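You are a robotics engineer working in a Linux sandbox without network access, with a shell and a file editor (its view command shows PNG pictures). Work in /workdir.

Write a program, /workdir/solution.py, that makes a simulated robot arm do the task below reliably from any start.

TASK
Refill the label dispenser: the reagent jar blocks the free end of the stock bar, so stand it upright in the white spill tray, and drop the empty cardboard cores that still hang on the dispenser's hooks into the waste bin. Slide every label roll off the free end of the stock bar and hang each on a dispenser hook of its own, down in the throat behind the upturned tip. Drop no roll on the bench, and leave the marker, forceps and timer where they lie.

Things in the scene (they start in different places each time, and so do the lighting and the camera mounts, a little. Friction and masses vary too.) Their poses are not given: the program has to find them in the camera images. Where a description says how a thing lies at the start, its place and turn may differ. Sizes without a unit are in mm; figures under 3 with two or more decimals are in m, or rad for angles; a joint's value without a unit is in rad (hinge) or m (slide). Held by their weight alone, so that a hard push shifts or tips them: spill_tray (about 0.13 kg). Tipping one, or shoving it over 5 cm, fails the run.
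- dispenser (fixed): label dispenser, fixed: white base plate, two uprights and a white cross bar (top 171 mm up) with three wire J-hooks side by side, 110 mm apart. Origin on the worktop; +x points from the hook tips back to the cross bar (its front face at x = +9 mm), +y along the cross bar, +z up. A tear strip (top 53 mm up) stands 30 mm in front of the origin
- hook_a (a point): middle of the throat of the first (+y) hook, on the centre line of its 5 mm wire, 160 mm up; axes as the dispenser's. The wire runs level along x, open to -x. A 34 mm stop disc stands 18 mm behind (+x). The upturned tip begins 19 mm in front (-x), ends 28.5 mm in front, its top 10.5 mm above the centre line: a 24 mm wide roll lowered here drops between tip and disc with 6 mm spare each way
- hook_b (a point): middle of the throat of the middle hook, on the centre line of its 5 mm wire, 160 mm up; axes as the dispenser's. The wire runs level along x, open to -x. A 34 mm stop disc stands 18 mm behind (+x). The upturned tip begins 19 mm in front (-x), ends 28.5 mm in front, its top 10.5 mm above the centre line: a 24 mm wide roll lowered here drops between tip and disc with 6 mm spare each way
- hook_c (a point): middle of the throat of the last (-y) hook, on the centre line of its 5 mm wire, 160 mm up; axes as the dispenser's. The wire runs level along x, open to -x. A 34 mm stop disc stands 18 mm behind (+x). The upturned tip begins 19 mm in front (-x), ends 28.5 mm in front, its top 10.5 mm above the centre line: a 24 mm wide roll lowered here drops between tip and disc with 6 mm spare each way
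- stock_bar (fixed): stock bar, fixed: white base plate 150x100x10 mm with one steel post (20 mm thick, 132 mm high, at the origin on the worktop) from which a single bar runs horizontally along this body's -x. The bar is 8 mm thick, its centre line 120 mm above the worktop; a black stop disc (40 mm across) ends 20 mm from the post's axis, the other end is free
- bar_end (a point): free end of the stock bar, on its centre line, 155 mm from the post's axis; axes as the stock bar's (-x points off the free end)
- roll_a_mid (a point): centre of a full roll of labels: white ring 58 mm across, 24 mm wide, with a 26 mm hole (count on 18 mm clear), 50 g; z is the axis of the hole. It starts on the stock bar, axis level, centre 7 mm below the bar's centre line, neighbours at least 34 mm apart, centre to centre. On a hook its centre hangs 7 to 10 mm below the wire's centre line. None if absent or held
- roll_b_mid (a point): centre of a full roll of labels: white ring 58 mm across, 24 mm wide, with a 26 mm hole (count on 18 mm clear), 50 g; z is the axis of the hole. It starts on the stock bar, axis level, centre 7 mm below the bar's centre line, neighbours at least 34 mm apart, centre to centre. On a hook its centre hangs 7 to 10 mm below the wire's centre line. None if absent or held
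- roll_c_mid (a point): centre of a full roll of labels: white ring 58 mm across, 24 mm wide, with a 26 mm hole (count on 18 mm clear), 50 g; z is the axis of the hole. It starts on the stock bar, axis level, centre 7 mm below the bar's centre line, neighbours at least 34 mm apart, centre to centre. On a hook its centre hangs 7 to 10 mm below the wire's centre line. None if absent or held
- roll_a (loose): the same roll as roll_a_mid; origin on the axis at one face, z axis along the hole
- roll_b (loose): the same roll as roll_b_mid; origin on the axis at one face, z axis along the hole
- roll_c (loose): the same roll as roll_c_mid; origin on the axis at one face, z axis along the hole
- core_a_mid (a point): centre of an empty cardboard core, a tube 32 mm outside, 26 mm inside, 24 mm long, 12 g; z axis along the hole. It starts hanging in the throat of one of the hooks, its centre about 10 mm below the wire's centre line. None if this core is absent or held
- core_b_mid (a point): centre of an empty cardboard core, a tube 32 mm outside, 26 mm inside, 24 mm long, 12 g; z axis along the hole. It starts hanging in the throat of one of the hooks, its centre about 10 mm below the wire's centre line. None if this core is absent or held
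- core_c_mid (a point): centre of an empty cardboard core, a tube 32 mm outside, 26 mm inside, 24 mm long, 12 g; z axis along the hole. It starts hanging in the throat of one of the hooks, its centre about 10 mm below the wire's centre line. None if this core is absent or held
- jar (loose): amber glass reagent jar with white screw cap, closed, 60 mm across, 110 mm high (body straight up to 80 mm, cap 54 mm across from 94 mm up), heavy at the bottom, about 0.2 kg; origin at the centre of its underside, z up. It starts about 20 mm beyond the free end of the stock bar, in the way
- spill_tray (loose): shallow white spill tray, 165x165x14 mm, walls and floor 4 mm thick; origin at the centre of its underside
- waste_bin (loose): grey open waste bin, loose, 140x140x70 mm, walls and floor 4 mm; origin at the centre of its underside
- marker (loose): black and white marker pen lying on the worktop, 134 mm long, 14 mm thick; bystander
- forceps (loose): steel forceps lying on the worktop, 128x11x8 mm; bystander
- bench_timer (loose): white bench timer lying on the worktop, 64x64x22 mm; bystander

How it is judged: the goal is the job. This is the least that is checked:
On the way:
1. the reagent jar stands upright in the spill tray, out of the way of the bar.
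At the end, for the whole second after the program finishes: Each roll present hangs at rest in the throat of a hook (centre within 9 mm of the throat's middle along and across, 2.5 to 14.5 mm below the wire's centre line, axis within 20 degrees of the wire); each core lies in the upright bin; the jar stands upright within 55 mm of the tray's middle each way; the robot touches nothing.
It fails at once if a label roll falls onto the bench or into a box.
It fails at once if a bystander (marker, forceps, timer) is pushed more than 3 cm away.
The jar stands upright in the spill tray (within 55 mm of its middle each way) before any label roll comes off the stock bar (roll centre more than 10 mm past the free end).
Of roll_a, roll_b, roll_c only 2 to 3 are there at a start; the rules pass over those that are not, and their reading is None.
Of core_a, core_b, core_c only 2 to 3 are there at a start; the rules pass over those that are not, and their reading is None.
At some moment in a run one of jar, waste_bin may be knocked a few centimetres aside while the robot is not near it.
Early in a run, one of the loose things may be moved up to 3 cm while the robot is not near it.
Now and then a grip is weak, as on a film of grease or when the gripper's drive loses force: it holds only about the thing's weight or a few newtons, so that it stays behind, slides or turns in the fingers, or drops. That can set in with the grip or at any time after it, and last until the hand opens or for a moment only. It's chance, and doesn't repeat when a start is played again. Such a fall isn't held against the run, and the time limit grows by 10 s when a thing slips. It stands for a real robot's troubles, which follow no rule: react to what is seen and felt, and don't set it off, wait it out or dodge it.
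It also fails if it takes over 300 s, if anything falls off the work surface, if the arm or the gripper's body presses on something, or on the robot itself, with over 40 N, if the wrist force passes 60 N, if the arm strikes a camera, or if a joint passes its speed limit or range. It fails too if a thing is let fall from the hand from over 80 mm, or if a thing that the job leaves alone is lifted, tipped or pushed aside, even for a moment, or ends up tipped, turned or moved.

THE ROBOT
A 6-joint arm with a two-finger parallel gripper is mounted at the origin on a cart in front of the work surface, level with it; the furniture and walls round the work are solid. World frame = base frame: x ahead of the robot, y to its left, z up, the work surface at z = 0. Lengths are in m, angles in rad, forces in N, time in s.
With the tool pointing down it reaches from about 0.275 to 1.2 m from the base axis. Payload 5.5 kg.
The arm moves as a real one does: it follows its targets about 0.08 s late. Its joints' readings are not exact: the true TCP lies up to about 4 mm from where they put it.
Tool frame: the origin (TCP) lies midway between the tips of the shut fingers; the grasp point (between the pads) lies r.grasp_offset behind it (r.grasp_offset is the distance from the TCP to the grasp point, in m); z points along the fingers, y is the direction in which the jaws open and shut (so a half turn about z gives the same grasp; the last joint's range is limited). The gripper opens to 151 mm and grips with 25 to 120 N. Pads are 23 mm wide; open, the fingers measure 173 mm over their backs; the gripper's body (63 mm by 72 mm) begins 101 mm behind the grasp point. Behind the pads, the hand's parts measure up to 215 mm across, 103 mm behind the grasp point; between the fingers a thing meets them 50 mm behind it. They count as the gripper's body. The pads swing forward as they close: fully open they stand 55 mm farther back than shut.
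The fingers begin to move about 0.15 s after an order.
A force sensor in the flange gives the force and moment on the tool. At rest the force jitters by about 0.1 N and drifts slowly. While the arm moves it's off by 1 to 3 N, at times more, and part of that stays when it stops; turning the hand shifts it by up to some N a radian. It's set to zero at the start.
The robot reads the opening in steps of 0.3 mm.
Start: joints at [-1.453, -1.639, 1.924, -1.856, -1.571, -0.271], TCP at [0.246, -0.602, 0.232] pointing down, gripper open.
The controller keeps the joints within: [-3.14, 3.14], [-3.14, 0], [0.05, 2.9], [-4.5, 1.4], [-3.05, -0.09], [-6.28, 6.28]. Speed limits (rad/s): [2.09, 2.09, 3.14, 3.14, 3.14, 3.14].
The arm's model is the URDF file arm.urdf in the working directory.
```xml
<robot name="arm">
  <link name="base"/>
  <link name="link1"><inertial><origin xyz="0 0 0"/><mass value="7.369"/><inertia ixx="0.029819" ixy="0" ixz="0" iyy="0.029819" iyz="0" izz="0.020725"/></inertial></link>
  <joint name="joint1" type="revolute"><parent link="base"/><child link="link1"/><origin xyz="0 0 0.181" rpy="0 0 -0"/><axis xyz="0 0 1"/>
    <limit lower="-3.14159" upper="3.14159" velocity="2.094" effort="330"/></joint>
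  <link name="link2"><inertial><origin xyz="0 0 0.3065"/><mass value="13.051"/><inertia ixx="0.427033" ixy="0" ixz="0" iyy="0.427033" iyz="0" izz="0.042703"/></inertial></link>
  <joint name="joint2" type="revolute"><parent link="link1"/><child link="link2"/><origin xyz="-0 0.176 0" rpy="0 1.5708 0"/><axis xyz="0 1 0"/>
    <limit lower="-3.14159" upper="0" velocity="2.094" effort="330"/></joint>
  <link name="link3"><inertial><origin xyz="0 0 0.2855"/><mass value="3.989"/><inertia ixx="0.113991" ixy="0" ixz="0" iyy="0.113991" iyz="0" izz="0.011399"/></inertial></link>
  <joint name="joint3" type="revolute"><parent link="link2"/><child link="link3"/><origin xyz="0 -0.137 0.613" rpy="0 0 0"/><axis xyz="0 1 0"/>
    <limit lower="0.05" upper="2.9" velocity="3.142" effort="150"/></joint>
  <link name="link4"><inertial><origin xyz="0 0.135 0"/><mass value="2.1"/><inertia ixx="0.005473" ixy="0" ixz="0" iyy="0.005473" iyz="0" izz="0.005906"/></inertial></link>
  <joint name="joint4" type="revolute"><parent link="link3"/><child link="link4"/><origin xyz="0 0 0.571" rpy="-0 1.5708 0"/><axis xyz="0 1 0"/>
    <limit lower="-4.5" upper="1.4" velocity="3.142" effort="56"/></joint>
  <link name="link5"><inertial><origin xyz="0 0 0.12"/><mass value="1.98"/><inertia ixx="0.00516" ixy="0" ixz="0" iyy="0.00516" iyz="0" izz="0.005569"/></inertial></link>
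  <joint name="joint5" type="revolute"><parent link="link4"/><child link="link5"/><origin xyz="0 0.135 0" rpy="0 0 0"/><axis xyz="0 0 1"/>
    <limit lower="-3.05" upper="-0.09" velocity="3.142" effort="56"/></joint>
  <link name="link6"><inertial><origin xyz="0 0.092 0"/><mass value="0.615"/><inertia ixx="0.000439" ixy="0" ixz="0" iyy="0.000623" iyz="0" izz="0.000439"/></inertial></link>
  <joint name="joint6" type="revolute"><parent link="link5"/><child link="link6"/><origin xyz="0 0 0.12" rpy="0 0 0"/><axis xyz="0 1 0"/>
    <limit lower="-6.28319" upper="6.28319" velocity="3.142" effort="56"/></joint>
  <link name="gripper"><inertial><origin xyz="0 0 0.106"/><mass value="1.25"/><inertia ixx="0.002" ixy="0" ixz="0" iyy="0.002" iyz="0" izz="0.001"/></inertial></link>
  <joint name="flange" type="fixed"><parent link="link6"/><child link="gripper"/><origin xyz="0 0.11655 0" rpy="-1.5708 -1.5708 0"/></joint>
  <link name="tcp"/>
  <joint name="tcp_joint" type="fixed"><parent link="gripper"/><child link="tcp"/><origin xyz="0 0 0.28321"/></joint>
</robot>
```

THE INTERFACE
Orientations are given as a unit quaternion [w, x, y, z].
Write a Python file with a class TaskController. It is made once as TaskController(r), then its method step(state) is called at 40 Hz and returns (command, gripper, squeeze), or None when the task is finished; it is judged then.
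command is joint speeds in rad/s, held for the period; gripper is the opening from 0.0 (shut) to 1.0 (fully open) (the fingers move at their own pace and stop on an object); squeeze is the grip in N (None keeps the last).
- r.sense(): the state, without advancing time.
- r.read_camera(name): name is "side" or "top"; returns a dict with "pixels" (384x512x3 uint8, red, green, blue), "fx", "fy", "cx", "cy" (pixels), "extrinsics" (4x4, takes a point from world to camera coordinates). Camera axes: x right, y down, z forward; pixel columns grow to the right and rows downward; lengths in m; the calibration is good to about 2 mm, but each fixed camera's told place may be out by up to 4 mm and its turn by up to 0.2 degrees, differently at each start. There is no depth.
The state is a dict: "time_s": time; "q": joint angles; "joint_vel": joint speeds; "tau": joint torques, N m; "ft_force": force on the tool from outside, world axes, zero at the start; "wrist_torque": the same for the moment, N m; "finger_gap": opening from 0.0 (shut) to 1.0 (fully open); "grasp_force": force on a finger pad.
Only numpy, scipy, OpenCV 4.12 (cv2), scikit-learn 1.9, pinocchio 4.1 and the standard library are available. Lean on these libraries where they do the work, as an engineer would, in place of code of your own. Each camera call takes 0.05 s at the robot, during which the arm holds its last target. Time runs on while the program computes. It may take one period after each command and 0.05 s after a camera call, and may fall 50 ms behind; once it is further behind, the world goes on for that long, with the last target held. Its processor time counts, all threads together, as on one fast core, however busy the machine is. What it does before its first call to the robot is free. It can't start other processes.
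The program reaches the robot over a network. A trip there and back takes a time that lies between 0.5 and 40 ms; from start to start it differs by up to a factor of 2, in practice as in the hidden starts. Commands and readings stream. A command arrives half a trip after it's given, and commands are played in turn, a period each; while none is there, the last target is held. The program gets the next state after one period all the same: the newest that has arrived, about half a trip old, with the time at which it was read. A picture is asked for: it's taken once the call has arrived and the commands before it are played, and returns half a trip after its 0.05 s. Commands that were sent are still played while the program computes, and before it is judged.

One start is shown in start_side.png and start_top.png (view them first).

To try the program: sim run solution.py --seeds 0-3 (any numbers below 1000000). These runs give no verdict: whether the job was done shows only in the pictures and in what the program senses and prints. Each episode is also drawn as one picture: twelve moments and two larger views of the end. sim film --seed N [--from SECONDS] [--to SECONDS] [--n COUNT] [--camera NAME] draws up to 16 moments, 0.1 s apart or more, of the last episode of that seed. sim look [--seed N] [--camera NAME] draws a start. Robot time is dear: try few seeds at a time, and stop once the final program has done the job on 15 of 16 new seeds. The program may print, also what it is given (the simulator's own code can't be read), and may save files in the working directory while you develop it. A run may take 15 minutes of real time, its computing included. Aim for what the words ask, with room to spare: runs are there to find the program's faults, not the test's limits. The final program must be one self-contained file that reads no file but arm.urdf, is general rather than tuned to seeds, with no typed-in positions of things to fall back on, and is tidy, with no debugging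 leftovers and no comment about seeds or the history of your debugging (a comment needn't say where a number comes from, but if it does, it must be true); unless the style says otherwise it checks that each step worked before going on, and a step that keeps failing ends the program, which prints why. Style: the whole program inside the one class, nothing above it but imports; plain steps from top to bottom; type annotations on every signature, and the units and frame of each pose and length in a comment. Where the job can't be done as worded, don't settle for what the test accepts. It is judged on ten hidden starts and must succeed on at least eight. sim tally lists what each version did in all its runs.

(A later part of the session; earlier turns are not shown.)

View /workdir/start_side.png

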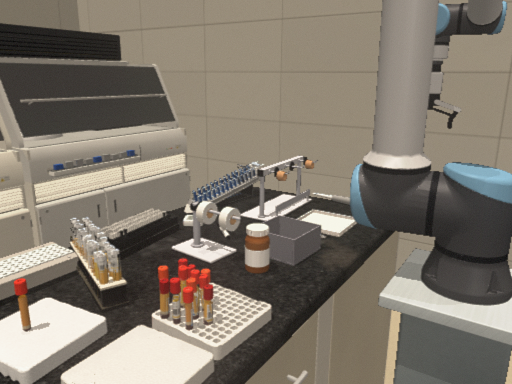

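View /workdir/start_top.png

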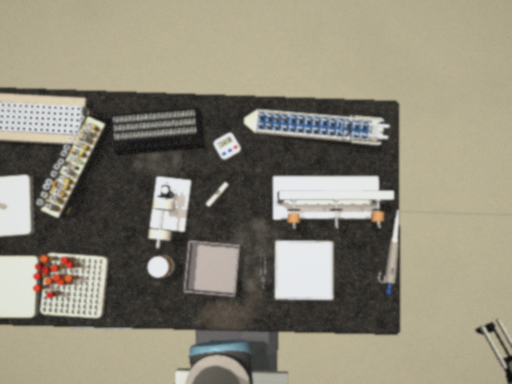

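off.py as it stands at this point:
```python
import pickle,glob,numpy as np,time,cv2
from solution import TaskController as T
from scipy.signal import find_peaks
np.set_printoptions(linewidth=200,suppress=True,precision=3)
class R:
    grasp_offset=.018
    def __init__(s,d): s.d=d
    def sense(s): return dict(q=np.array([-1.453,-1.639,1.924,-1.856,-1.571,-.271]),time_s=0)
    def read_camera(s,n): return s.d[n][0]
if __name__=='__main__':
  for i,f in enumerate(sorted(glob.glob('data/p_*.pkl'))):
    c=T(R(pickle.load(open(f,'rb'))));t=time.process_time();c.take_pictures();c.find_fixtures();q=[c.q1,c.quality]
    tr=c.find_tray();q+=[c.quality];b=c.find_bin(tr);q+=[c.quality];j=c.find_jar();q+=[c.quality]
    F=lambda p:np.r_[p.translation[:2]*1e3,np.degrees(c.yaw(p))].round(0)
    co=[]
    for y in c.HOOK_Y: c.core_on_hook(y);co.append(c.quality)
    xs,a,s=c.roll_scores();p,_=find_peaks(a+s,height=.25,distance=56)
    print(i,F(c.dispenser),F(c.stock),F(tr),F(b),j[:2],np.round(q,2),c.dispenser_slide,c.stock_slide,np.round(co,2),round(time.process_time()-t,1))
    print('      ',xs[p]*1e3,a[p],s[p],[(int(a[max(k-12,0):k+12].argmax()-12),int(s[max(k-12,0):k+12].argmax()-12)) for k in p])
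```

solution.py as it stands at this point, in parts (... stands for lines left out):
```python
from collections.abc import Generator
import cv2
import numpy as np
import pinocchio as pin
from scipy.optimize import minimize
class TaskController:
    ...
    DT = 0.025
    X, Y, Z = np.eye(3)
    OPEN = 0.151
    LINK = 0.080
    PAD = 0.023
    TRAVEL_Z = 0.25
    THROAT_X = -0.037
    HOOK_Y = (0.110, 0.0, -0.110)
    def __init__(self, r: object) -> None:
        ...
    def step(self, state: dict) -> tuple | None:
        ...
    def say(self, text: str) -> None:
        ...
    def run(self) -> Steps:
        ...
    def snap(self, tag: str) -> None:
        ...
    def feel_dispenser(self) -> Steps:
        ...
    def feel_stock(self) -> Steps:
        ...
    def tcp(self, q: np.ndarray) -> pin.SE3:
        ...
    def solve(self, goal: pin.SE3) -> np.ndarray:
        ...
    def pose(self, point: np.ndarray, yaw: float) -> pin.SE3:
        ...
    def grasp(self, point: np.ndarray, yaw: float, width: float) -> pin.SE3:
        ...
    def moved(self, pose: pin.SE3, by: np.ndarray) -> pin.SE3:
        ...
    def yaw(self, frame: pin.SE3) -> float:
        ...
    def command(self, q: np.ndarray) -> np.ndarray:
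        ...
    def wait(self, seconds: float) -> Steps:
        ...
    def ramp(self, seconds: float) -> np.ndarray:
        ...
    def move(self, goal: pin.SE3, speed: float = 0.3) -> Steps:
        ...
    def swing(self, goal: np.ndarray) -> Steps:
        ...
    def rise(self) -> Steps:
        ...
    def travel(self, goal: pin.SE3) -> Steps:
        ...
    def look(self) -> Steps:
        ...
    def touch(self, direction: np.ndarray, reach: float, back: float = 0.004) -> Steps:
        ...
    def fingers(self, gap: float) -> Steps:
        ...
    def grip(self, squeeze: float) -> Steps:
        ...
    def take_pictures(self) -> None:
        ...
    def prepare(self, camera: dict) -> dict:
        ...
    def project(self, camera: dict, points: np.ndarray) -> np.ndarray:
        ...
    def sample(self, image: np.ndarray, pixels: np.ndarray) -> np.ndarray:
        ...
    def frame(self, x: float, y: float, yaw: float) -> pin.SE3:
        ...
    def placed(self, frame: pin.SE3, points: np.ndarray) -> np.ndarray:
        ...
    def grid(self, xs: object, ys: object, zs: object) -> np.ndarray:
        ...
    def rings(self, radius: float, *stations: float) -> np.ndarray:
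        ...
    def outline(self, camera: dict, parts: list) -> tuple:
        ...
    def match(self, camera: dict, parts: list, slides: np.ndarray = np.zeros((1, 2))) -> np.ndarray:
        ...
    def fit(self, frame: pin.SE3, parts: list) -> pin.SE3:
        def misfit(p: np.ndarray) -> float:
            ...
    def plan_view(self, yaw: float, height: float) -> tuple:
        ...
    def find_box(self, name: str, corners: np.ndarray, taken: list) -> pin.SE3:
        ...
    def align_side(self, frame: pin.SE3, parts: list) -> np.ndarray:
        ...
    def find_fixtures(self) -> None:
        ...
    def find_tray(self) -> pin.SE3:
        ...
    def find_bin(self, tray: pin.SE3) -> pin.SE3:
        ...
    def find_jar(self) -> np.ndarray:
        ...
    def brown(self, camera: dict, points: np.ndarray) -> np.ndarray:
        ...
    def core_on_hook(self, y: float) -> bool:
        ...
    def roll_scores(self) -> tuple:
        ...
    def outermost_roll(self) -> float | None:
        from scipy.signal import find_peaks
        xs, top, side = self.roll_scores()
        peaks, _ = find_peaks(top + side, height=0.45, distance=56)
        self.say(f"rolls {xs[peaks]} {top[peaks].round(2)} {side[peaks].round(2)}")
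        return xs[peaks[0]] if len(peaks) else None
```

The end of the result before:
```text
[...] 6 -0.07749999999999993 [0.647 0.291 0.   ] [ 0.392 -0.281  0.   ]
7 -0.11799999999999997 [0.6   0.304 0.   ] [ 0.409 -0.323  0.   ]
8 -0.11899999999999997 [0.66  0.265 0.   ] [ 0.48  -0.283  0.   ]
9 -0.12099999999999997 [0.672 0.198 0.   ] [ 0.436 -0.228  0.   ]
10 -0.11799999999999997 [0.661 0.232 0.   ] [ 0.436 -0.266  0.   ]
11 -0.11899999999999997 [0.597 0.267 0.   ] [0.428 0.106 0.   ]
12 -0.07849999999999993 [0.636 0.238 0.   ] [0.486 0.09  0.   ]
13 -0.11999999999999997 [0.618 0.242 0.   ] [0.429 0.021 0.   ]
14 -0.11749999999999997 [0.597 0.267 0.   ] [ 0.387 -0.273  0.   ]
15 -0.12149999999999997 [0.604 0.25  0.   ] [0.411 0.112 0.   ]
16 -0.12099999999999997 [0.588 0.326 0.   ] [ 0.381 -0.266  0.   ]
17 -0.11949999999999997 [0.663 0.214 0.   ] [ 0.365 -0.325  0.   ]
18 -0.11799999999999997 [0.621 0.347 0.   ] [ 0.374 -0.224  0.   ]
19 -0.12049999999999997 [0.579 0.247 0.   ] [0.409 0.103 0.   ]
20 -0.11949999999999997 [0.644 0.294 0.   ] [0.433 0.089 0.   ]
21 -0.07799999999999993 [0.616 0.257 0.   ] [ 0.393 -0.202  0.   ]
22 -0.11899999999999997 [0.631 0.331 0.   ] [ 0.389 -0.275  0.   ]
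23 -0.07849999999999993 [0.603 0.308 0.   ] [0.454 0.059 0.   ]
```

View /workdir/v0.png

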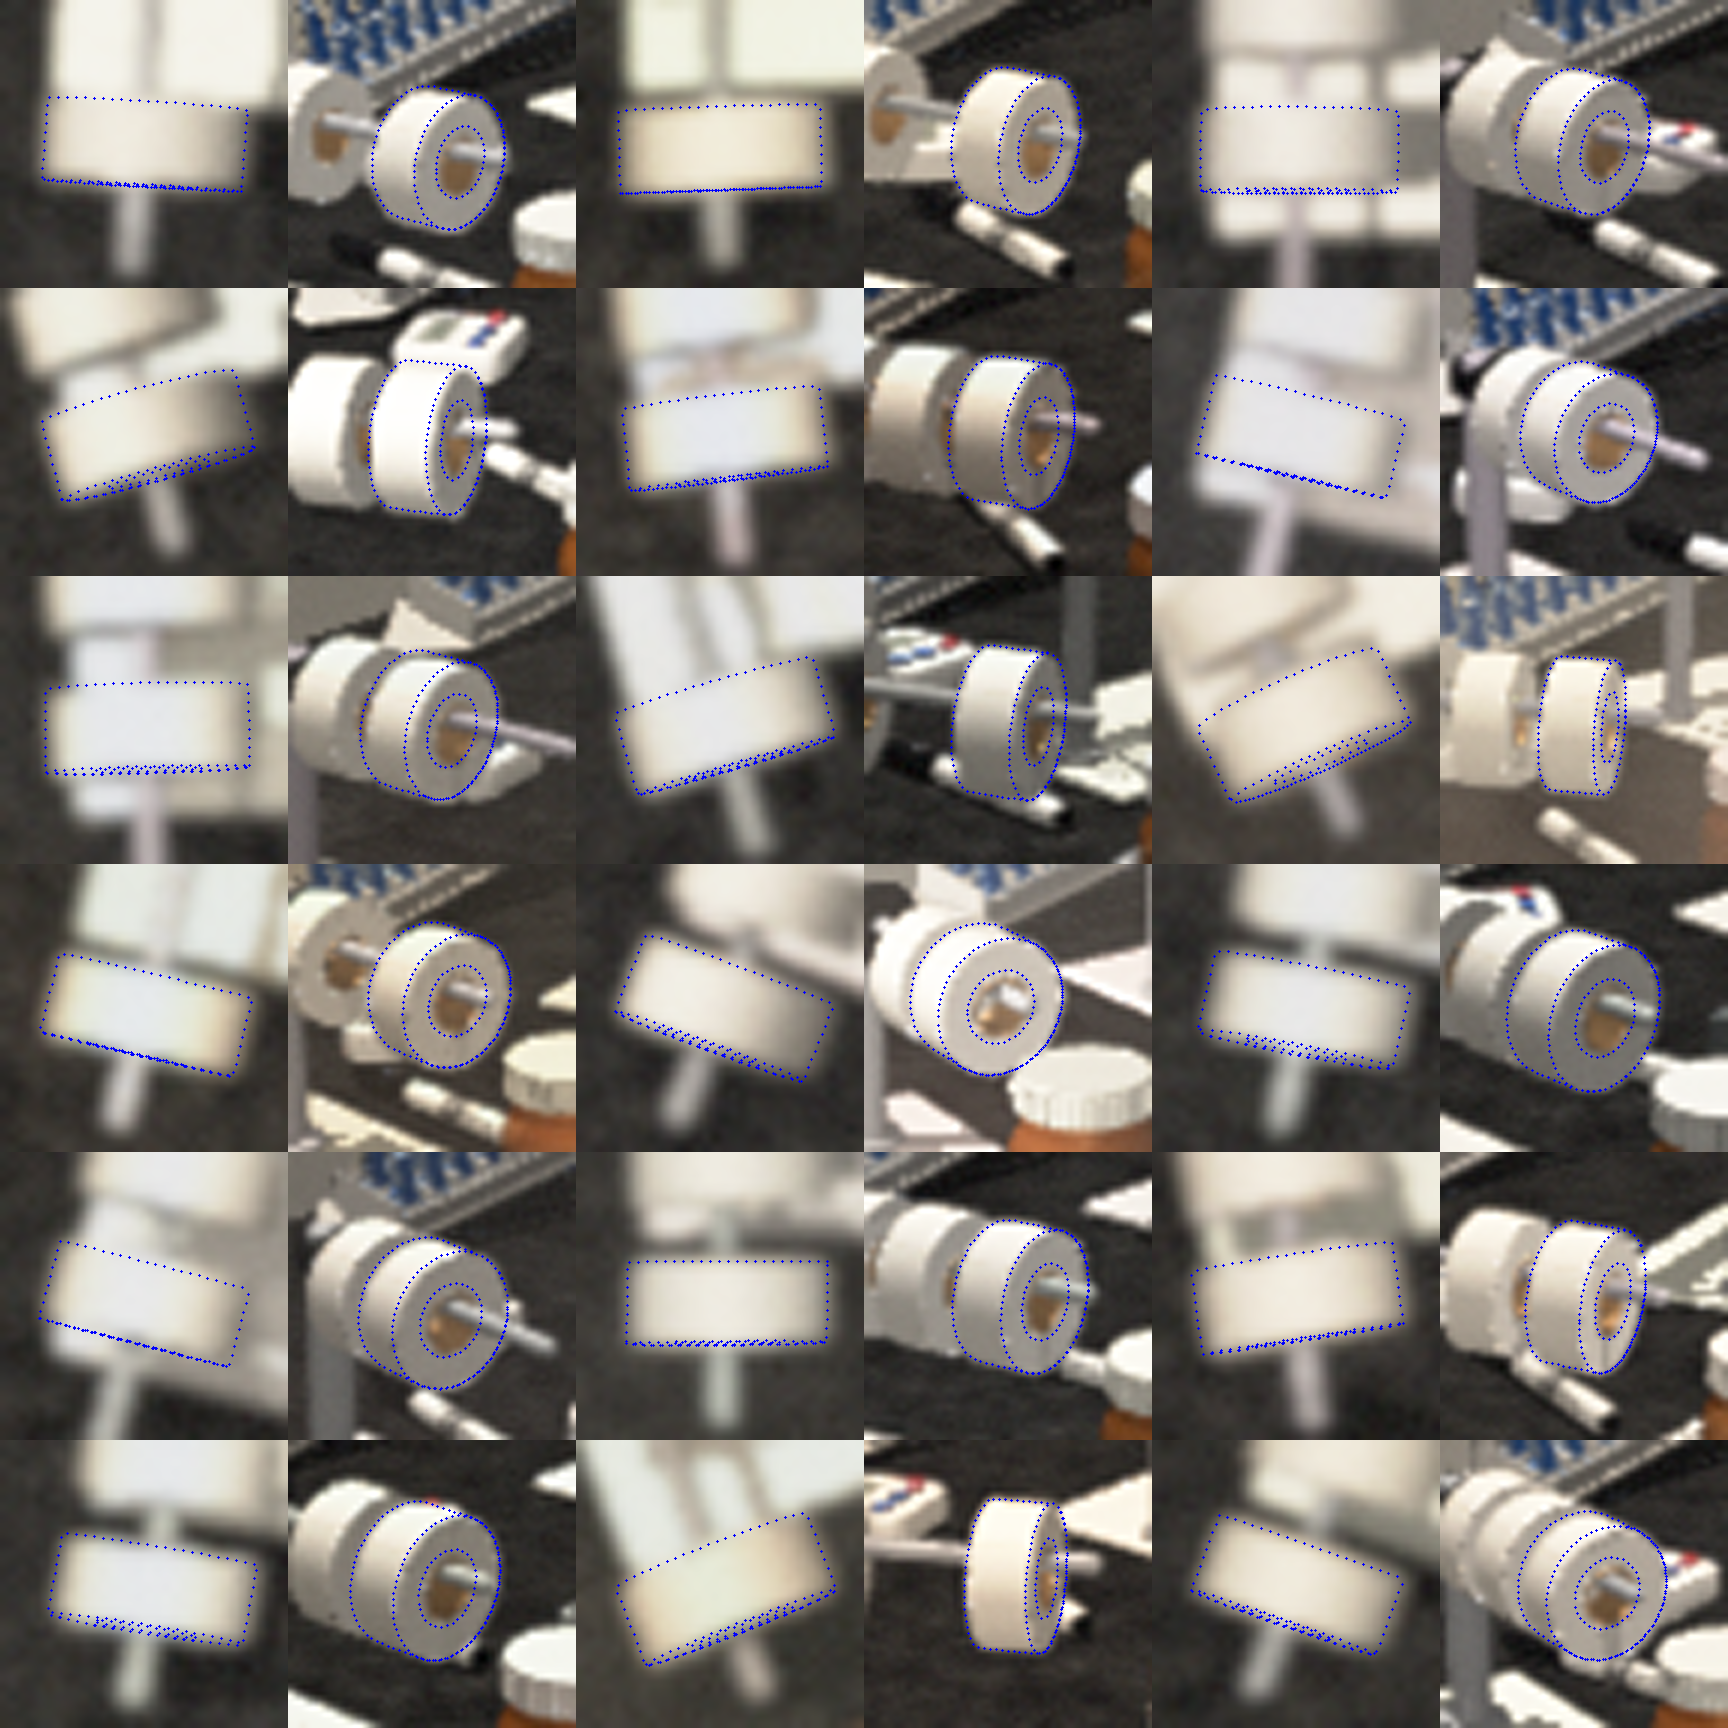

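```bash
cd /workdir; sed -i 's/0.0155/0.013/g; s/peaks, _ = find_peaks(top + side, height=0.45/peaks, _ = find_peaks(np.sqrt(top) * side, height=0.10/' solution.py
cat > wrap.txt <<'E'


import pickle, time, os, traceback
_Base = TaskController
class _R:
    def __init__(s, r, o): s.r = r; s.o = o; s.grasp_offset = r.grasp_offset
    def sense(s): return s.r.sense()
    def read_camera(s, n):
        c = s.r.read_camera(n); s.o.pics.append((s.o.state['time_s'], n, c, s.o.target.copy(), s.o.where())); return c
class TaskController(_Base):
    def __init__(s, r):
        s.pics = []; s.trace = []; s.said = []
        super().__init__(_R(r, s))
    def where(s):
        g = s.steps; n = []
        while g is not None and hasattr(g, 'gi_code'):
            n.append(g.gi_code.co_name); g = g.gi_yieldfrom
        return '/'.join(n)
    def say(s, t):
        s.said.append((s.state['time_s'], t)); super().say(t)
    def step(s, st):
        try: out = super().step(st)
        except Exception: print(traceback.format_exc()); out = None
        s.trace.append((st, s.target.copy(), s.gap, s.where()))
        if out is None or len(s.trace) % 400 == 0:
            if not hasattr(s, 'fn'): s.fn = 'logs/%d.pkl' % time.time_ns(); print(s.fn)
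            keep = {k: v for k, v in vars(s).items() if isinstance(v, (pin.SE3, np.ndarray))}
            with open(s.fn, 'ab') as f:
                pickle.dump((s.trace[getattr(s,'nt',0):], s.pics, s.said, keep), f)
            s.nt = len(s.trace); s.pics = []; s.said = []
        return out
E
mkdir -p logs; cat solution.py wrap.txt > dev.py; time sim run dev.py --seeds 0
```

```text
seed 0: ran (84.14 s, 2.73 s of it while the program computed)
  peaks (forces smoothed over 0.04 s; joint_speed as a share of its limit): {'wrist_N': 14.94, 'joint_speed': 0.72}
  printed:
    logs/1799224466173128844.pkl
      14.0 s  span 0.023837571437188537
      14.0 s  dispenser shift [-6.1 -2.1  1. ]
      15.8 s  jar [0.46555375 0.24020373 0.        ]
      20.1 s  grip 57.3 62.1
      32.7 s  span 0.02073970063731632
      38.1 s  stock shift [-4.  -3.7  0.4]
      43.7 s  grip 29.7 29.9
      52.2 s  grip 29.7 29.9
      58.4 s  rolls [-0.1175 -0.043 ] [0.35 0.25] [0.44 0.34]
      62.1 s  grip 56.4 41.5
      70.2 s  rolls [-0.0425] [0.25] [0.33]
      73.6 s  grip 56.4 41.6
      82.7 s  rolls [] [] []
seed 0 drawn, picture: /workdir/pics/film_25_0.png
1 run

real	2m8.614s
user	0m0.035s
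sys	0m0.000s
```

View /workdir/pics/film_25_0.png

```bash
cd /workdir; cat > lg.py <<'E'
from off import *
import sys
def load(fn):
    tr=[];pics=[];said=[];keep={}
    with open(fn,'rb') as f:
        while True:
            try: a,b,c,keep=pickle.load(f)
            except EOFError: break
            tr+=a;pics+=b;said+=c
    return tr,pics,said,keep
def plot(fn,t0=0,t1=1e9,out='v0.png'):
    tr,_,said,_=load(fn); c=T(R(None)); tr=[x for x in tr if t0<=x[0]['time_s']<=t1]
    t=np.array([x[0]['time_s'] for x in tr]); F=np.array([x[0]['ft_force'] for x in tr]); G=np.array([[x[0]['finger_gap']*151,x[0]['grasp_force'],x[2]*1e3] for x in tr])
    P=np.array([c.tcp(x[0]['q']).translation for x in tr]);Q=np.array([c.tcp(x[1]).translation for x in tr])
    W=1800;im=np.full((1200,W,3),255,np.uint8);X=lambda t_:(t_-t[0])/(t[-1]-t[0])*(W-1)
    for k,(A,lo,hi,st) in enumerate(((F,-12,12,2),(G,0,100,10),(P*1e3,-400,700,100),((P-Q)*1e3,-3,3,1))):
        Y=lambda v:k*300+299-np.clip((v-lo)/(hi-lo),0,1)*290
        for v in range(lo,hi+1,st): cv2.line(im,(0,int(Y(v))),(W,int(Y(v))),(225,)*3);cv2.putText(im,str(v),(0,int(Y(v))),0,.4,(0,0,0))
        for j,col in enumerate(((0,0,255),(0,160,0),(255,0,0))): cv2.polylines(im,[np.c_[X(t),Y(A[:,j])].astype(np.int32)],False,col)
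    for v in range(int(t[0])+1,int(t[-1])+1,max(1,int((t[-1]-t[0])/30))): cv2.putText(im,str(v),(int(X(v)),305),0,.45,(0,0,0))
    cv2.imwrite(out,im)
def sheet(fn,t0=0,t1=1e9,out='v1.png',k=2,cols=3):
    _,pics,_,_=load(fn);ims=[]
    for t,n,c,q,w in pics:
        if t0<=t<=t1:
            im=cv2.resize(c['pixels'][110:330,110:410],None,fx=k,fy=k,interpolation=cv2.INTER_CUBIC);cv2.putText(im,'%.1f %s'%(t,w),(2,14),0,.5,(0,255,0));ims.append(im)
    while len(ims)%cols: ims.append(ims[0]*0)
    cv2.imwrite(out,np.vstack([np.hstack(ims[i:i+cols]) for i in range(0,len(ims),cols)])[:,:,::-1])
E
python -c "
from lg import *
f=glob.glob('logs/*')[0];plot(f,0,42);plot(f,42,90,'v2.png');sheet(f,60,69,k=3,cols=2)"
```

View /workdir/v0.png

View /workdir/v2.png

View /workdir/v1.png

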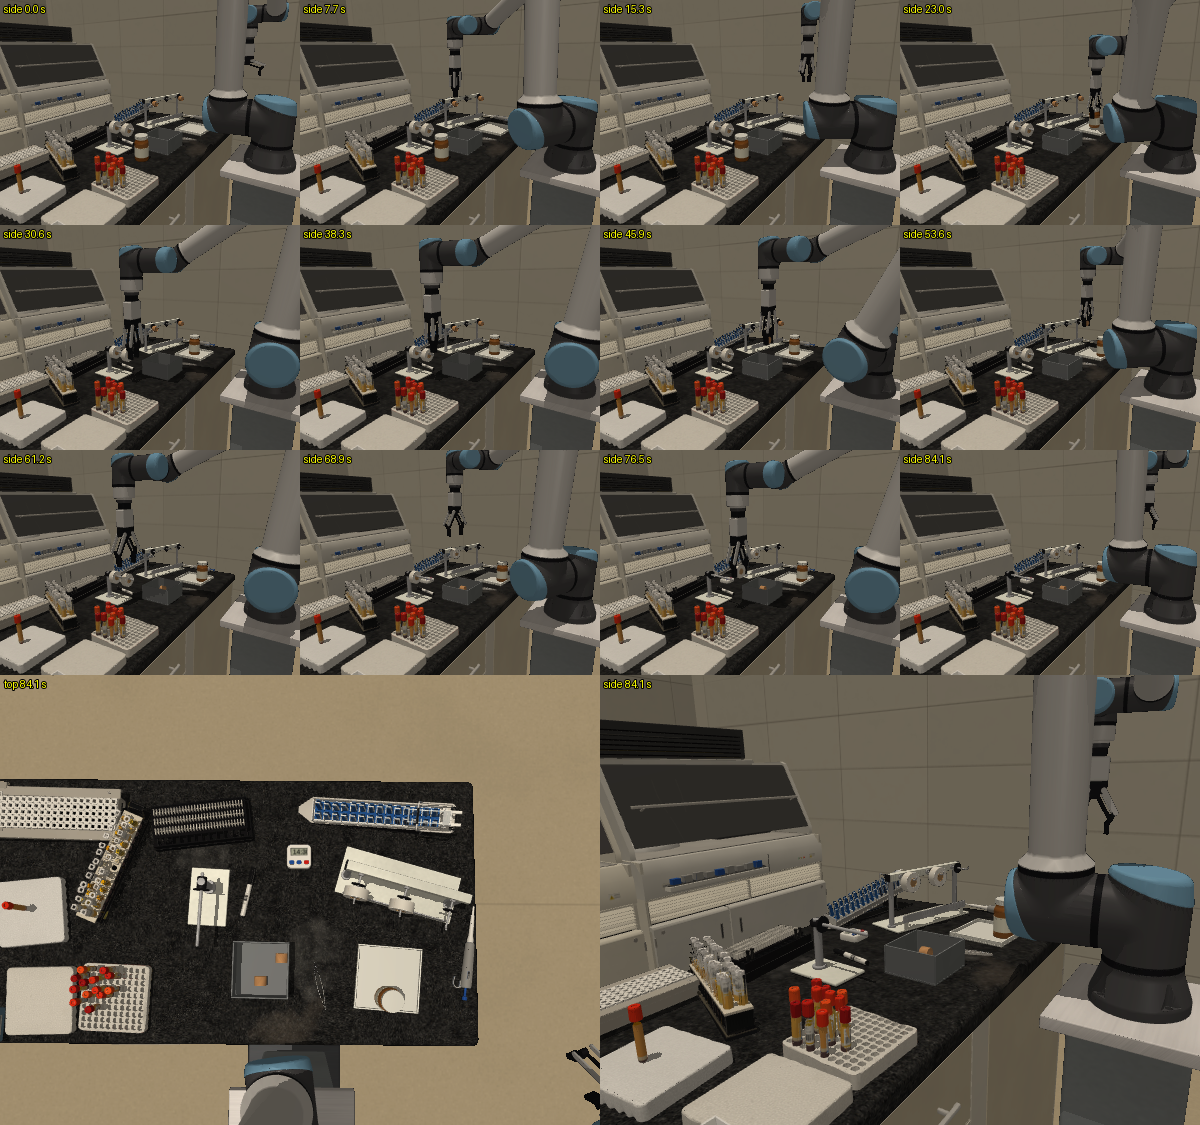

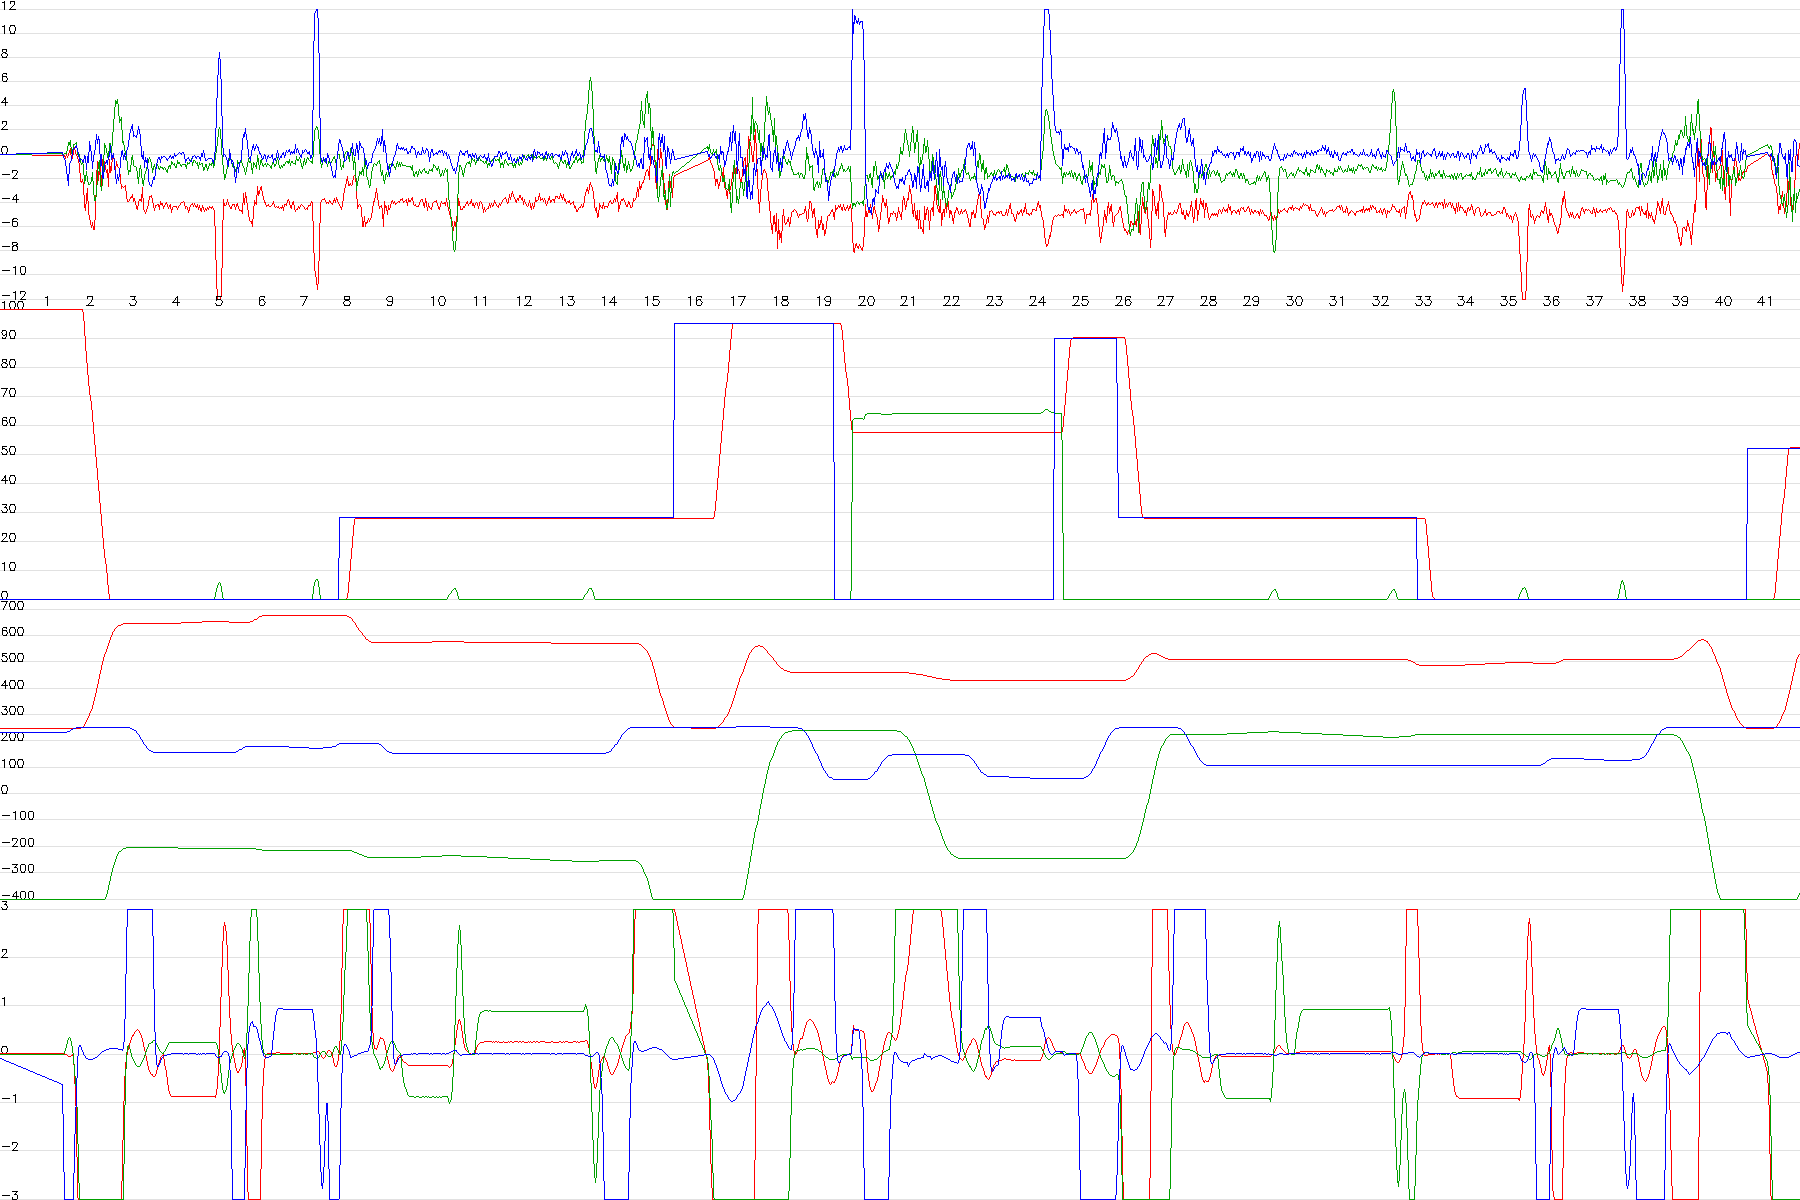

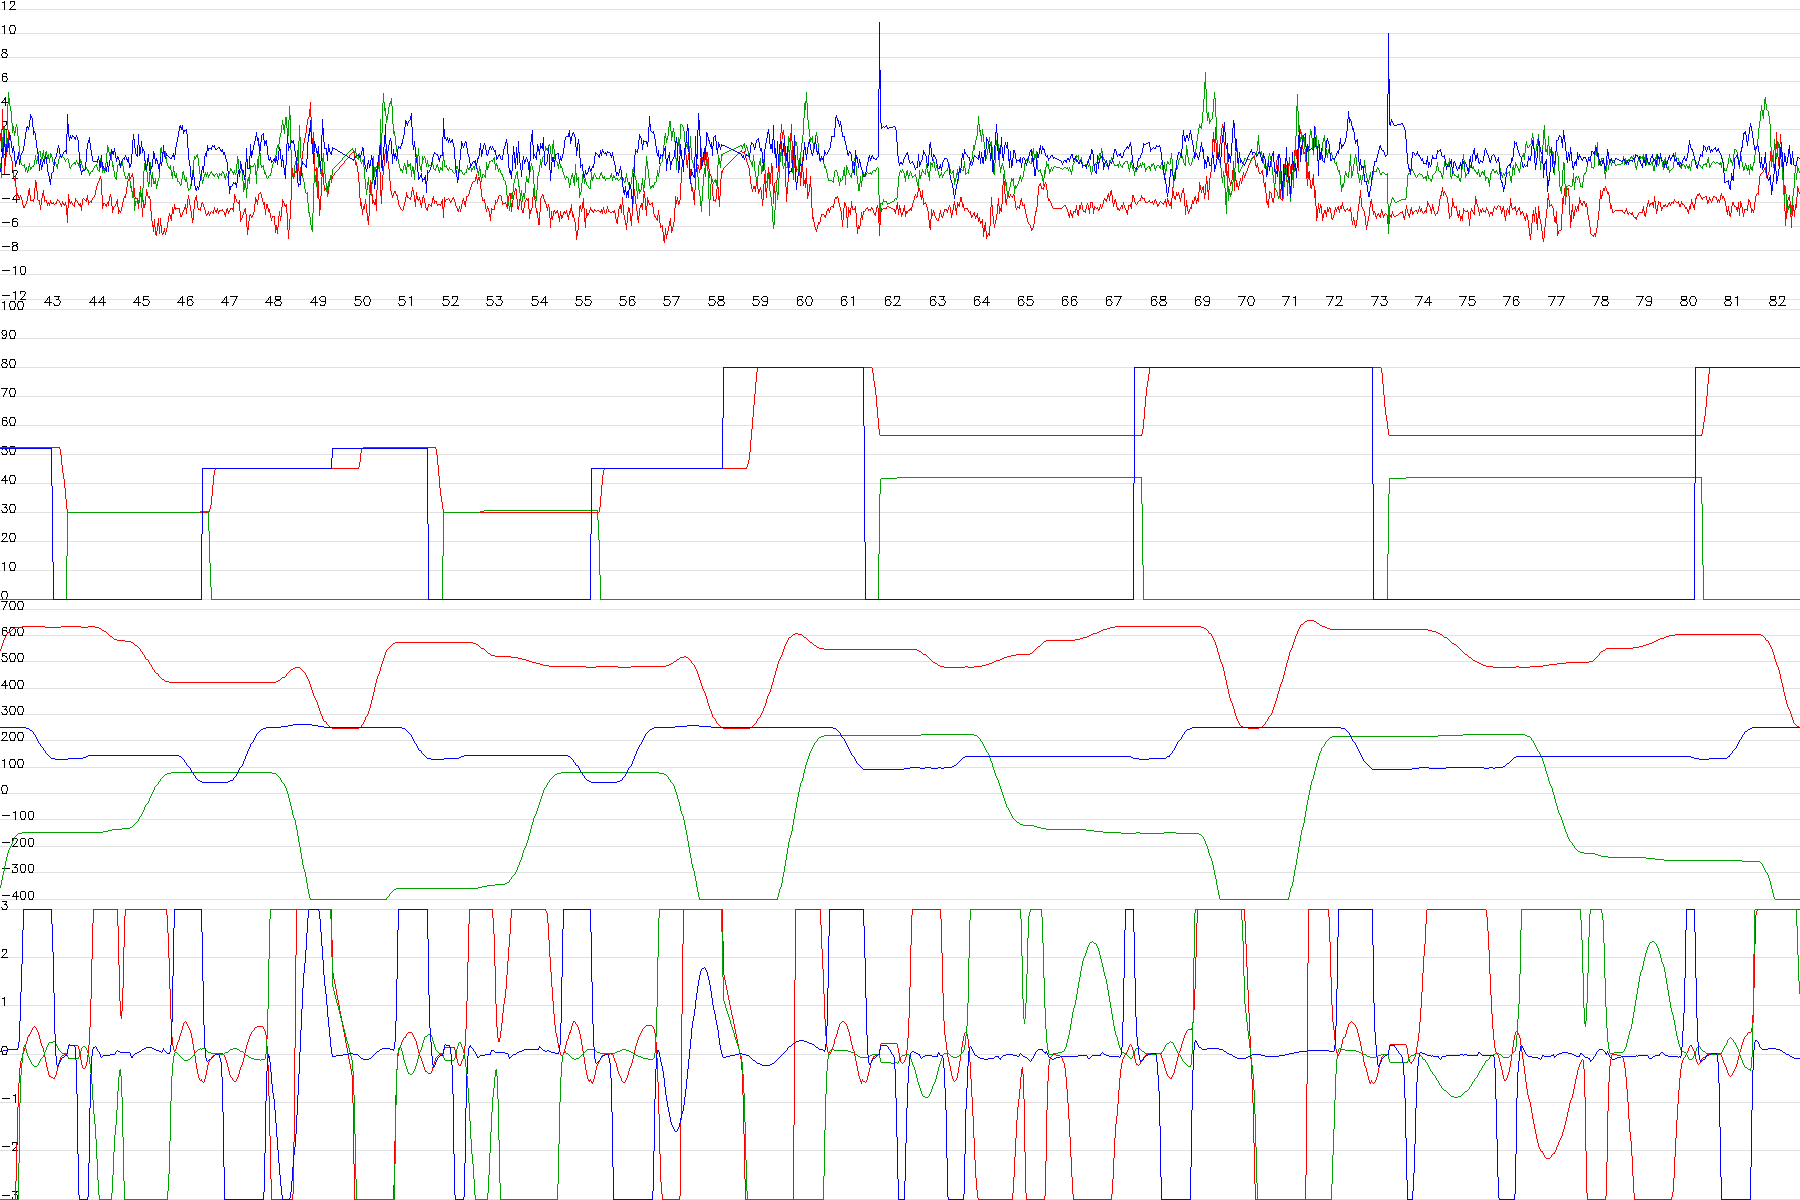

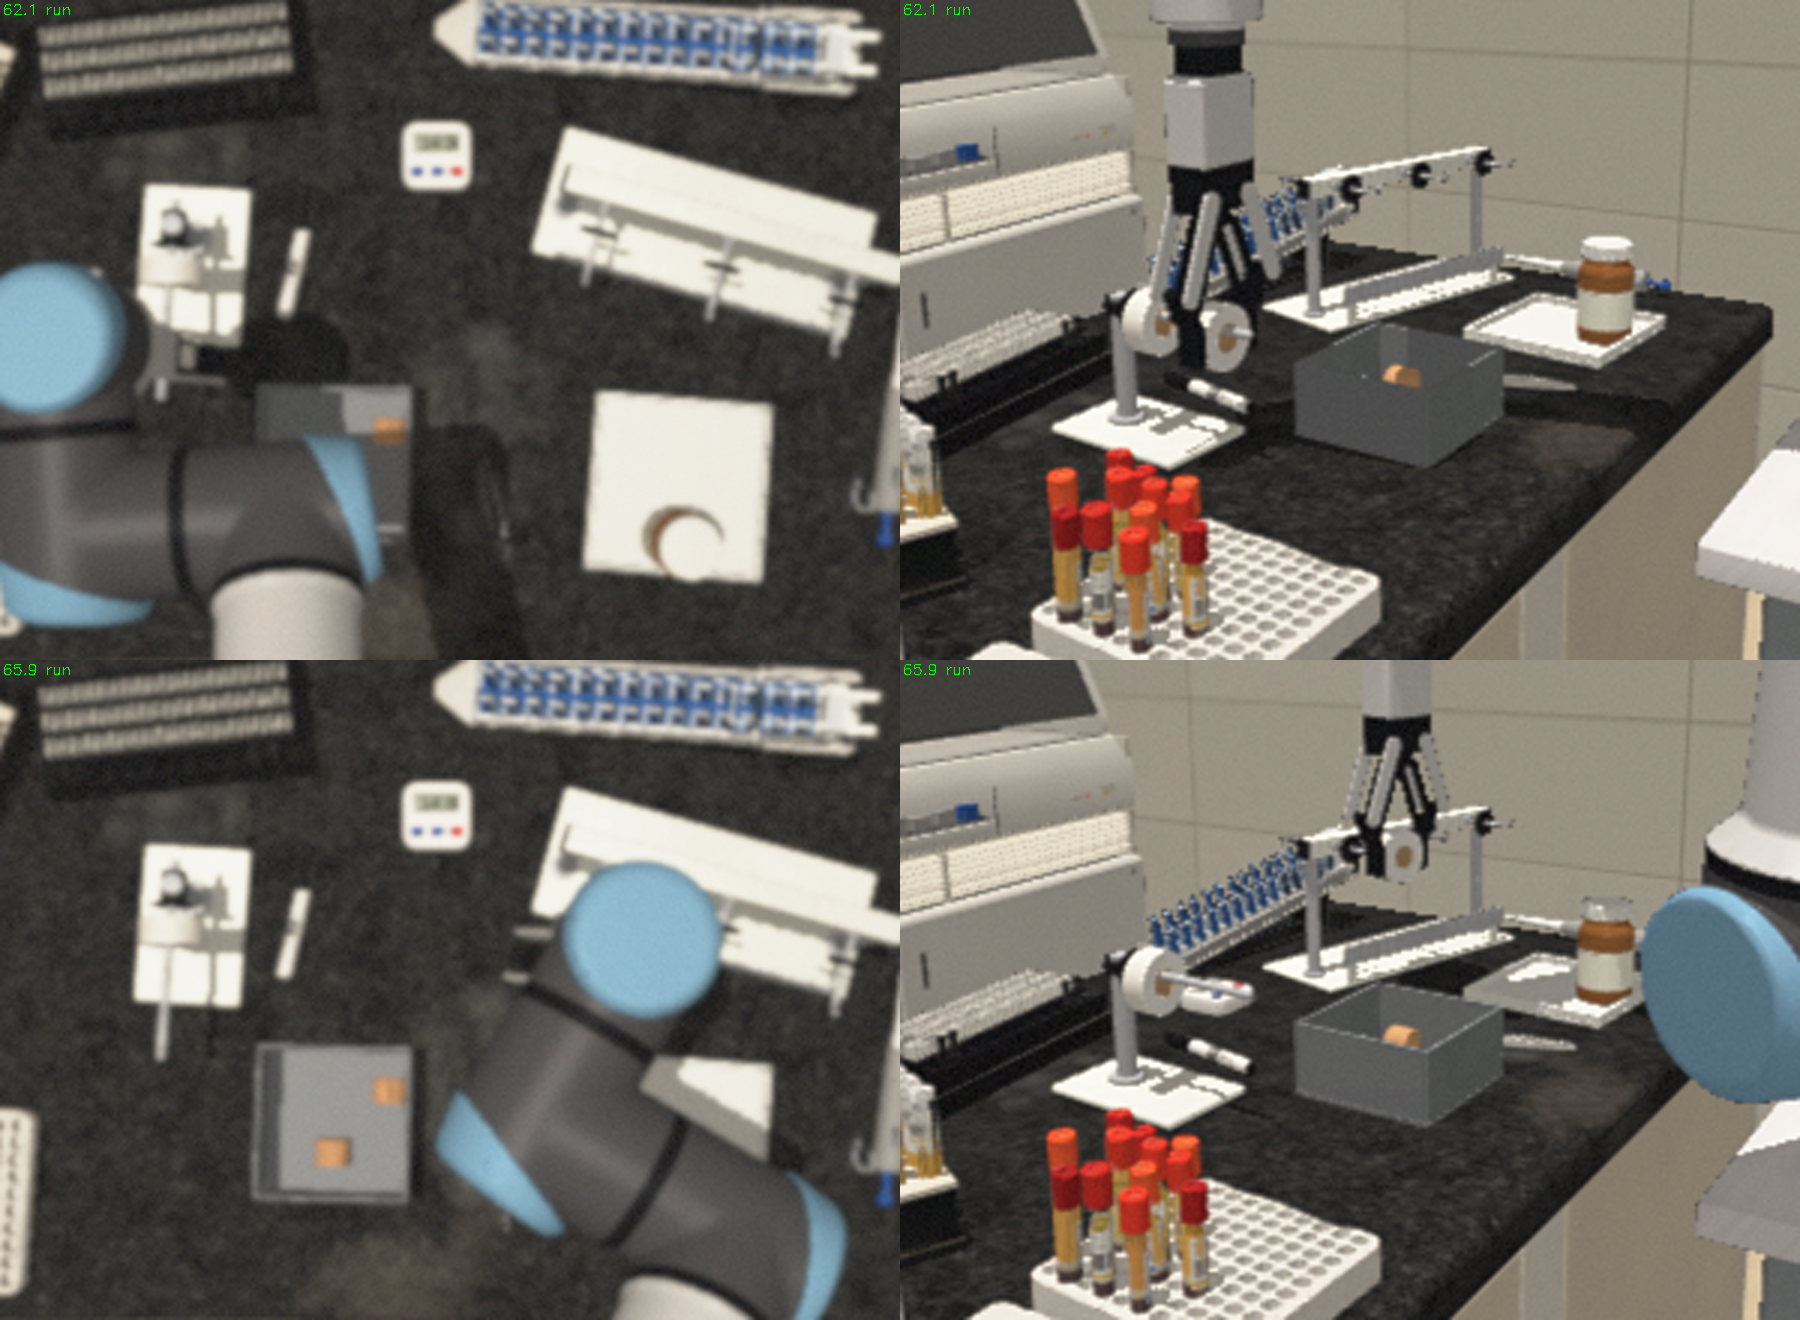

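```bash
cd /workdir; time sim run dev.py --seeds 1-8
```

```text
seed 1: ran (88.71 s, 2.93 s of it while the program computed)
  peaks (forces smoothed over 0.04 s; joint_speed as a share of its limit): {'wrist_N': 20.4, 'joint_speed': 0.72}
  printed:
    logs/1799224617851480712.pkl
      13.9 s  span 0.023683299041205943
      13.9 s  dispenser shift [-0.3 -7.1  0.8]
      15.6 s  jar [0.43834985 0.22655423 0.        ]
      19.9 s  grip 57.3 62.9
      31.4 s  span 0.020860556406226853
      36.7 s  stock shift [ 1.6 -8.8  0.4]
      42.2 s  grip 29.7 29.9
      49.7 s  grip 29.7 29.9
      57.4 s  grip 29.7 30.0
      62.6 s  rolls [-0.1215 -0.0405] [0.48 0.33] [0.45 0.31]
      66.4 s  grip 56.4 41.2
      74.5 s  rolls [-0.0405] [0.33] [0.31]
      77.9 s  grip 56.4 41.3
      87.3 s  rolls [] [] []
seed 2: ran (83.14 s, 2.55 s of it while the program computed)
  peaks (forces smoothed over 0.04 s; joint_speed as a share of its limit): {'wrist_N': 16.55, 'joint_speed': 0.72}
  printed:
    logs/1799224618572960619.pkl
      13.6 s  span 0.023728325140599058
      13.6 s  dispenser shift [-6.9 -3.1  0.8]
      15.3 s  jar [0.43240931 0.291277   0.        ]
      19.8 s  grip 57.3 62.1
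      32.6 s  span 0.020743639728173526
      37.9 s  stock shift [-4.6 -6.1  0.4]
      43.6 s  grip 29.7 29.8
      51.7 s  grip 29.7 30.1
      57.4 s  rolls [-0.1195 -0.0815] [0.34 0.41] [0.38 0.31]
      61.3 s  grip 56.4 41.6
      69.4 s  rolls [-0.082] [0.4] [0.44]
      73.1 s  grip 56.4 41.7
      81.7 s  rolls [] [] []
seed 3: ran (90.76 s, 3.03 s of it while the program computed)
  peaks (forces smoothed over 0.04 s; joint_speed as a share of its limit): {'wrist_N': 15.31, 'joint_speed': 0.72}
  printed:
    logs/1799224617613314642.pkl
      15.0 s  span 0.023817700730933748
      15.0 s  dispenser shift [-2.8  1.9  0.8]
      16.7 s  jar [0.43853739 0.24146021 0.        ]
      21.0 s  grip 57.6 61.5
      32.4 s  span 0.0208825238242536
      37.8 s  stock shift [-0.3 -0.1  0.4]
      43.5 s  grip 29.7 29.9
      51.5 s  grip 29.7 29.9
      59.1 s  grip 29.7 29.9
      64.2 s  rolls [-0.0775 -0.0375] [0.2  0.35] [0.35 0.26]
      67.9 s  grip 56.4 41.6
      76.5 s  rolls [-0.0375] [0.35] [0.36]
      80.0 s  grip 56.4 41.6
      89.3 s  rolls [] [] []
seed 4: ran (83.18 s, 2.69 s of it while the program computed)
  peaks (forces smoothed over 0.04 s; joint_speed as a share of its limit): {'wrist_N': 15.61, 'joint_speed': 0.72}
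  printed:
    logs/1799224618644016759.pkl
      15.2 s  span 0.023867553385856718
      15.2 s  dispenser shift [ 2.2 -4.2  0.8]
      17.1 s  jar [0.44559431 0.28781597 0.        ]
      21.5 s  grip 57.3 61.5
      32.9 s  span 0.02088957287672084
      38.1 s  stock shift [ 3.3 -5.6  0.4]
      43.8 s  grip 29.7 29.9
      51.8 s  grip 29.7 29.9
      56.6 s  rolls [-0.079  -0.0375] [0.19 0.33] [0.33 0.31]
      60.4 s  grip 56.4 41.4
      69.0 s  rolls [-0.037] [0.35] [0.34]
      72.6 s  grip 56.4 41.9
      81.7 s  rolls [] [] []
seed 5: stopped at 88.98 s: the force at the wrist passed 60 N (88.98 s, 2.86 s of it while the program computed)
  peaks (forces smoothed over 0.04 s; joint_speed as a share of its limit): {'wrist_N': 60.35, 'joint_speed': 0.72}
  printed:
    logs/1799224738356666584.pkl
      14.4 s  span 0.023853377580103103
      14.4 s  dispenser shift [-1.9 -2.   0.9]
      16.1 s  jar [0.4102099 0.2632768 0.       ]
      20.5 s  grip 57.6 60.7
      33.5 s  span 0.02089389168529078
      38.7 s  stock shift [-0.5 -5.   0.3]
      44.3 s  grip 29.7 29.9
      52.6 s  grip 29.7 30.2
      61.1 s  grip 29.7 29.9
      67.0 s  rolls [-0.118 -0.08  -0.042] [0.4  0.19 0.29] [0.34 0.23 0.24]
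      70.8 s  grip 56.4 40.9
      78.9 s  rolls [-0.08  -0.042] [0.25 0.29] [0.35 0.24]
      82.5 s  grip 56.4 41.7
seed 6: ran (93.12 s, 2.96 s of it while the program computed)
  peaks (forces smoothed over 0.04 s; joint_speed as a share of its limit): {'wrist_N': 17.5, 'joint_speed': 0.71}
  printed:
    logs/1799224742799306422.pkl
      14.4 s  span 0.023848886556341133
      14.4 s  dispenser shift [-5.   0.5  0.9]
      16.1 s  jar [0.45018139 0.21795134 0.        ]
      20.3 s  grip 57.3 61.5
      33.1 s  span 0.020937536576429456
      38.7 s  stock shift [-1.5 -2.1  0.3]
      44.2 s  grip 29.7 29.9
      52.4 s  grip 29.7 29.9
      60.8 s  grip 29.7 29.9
      66.7 s  rolls [-0.0775 -0.0395] [0.23 0.3 ] [0.44 0.22]
      70.4 s  grip 56.4 41.5
      79.0 s  rolls [-0.04] [0.28] [0.34]
      82.4 s  grip 56.4 41.5
      91.6 s  rolls [] [] []
seed 7: ran (91.14 s, 2.87 s of it while the program computed)
  peaks (forces smoothed over 0.04 s; joint_speed as a share of its limit): {'wrist_N': 17.84, 'joint_speed': 0.72}
  printed:
    logs/1799224745944526402.pkl
      14.3 s  span 0.02376644666695379
      14.3 s  dispenser shift [-3.9 -3.4  0.7]
      16.2 s  jar [0.40488028 0.2461267  0.        ]
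      20.6 s  grip 57.3 61.2
      32.1 s  span 0.02080179988062382
      37.4 s  stock shift [-2.2 -4.   0.2]
      43.3 s  grip 29.7 29.9
      52.0 s  grip 29.7 29.9
      60.2 s  grip 29.7 29.9
      65.4 s  rolls [-0.118  -0.0425] [0.36 0.29] [0.28 0.36]
      69.1 s  grip 56.4 41.7
      77.2 s  rolls [-0.0425] [0.29] [0.36]
      80.7 s  grip 56.4 41.7
      89.7 s  rolls [] [] []
seed 8: ran (81.73 s, 2.55 s of it while the program computed)
  peaks (forces smoothed over 0.04 s; joint_speed as a share of its limit): {'wrist_N': 17.68, 'joint_speed': 0.72}
  printed:
    logs/1799224750440822008.pkl
      14.5 s  span 0.023706220548602736
      14.5 s  dispenser shift [-1.8 -1.4  0.8]
      16.3 s  jar [0.47205193 0.24845964 0.        ]
      20.6 s  grip 57.3 60.7
      32.3 s  span 0.02086399286949806
      37.6 s  stock shift [-0.7 -3.7  0.4]
      43.2 s  grip 29.7 29.9
      50.8 s  grip 29.7 29.9
      55.9 s  rolls [-0.121 -0.043] [0.47 0.24] [0.46 0.28]
      59.6 s  grip 56.4 41.0
      67.7 s  rolls [-0.043] [0.23] [0.31]
      71.1 s  grip 56.4 41.3
      80.2 s  rolls [] [] []
seed 1 drawn, picture: /workdir/pics/film_33_1.png
seed 2 drawn, picture: /workdir/pics/film_33_2.png
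seed 3 drawn, picture: /workdir/pics/film_33_3.png
seed 4 drawn, picture: /workdir/pics/film_33_4.png
seed 5 drawn, picture: /workdir/pics/film_33_5.png
seed 6 drawn, picture: /workdir/pics/film_33_6.png
seed 7 drawn, picture: /workdir/pics/film_33_7.png
seed 8 drawn, picture: /workdir/pics/film_33_8.png
8 run

real	4m52.270s
user	0m0.018s
sys	0m0.014s
```

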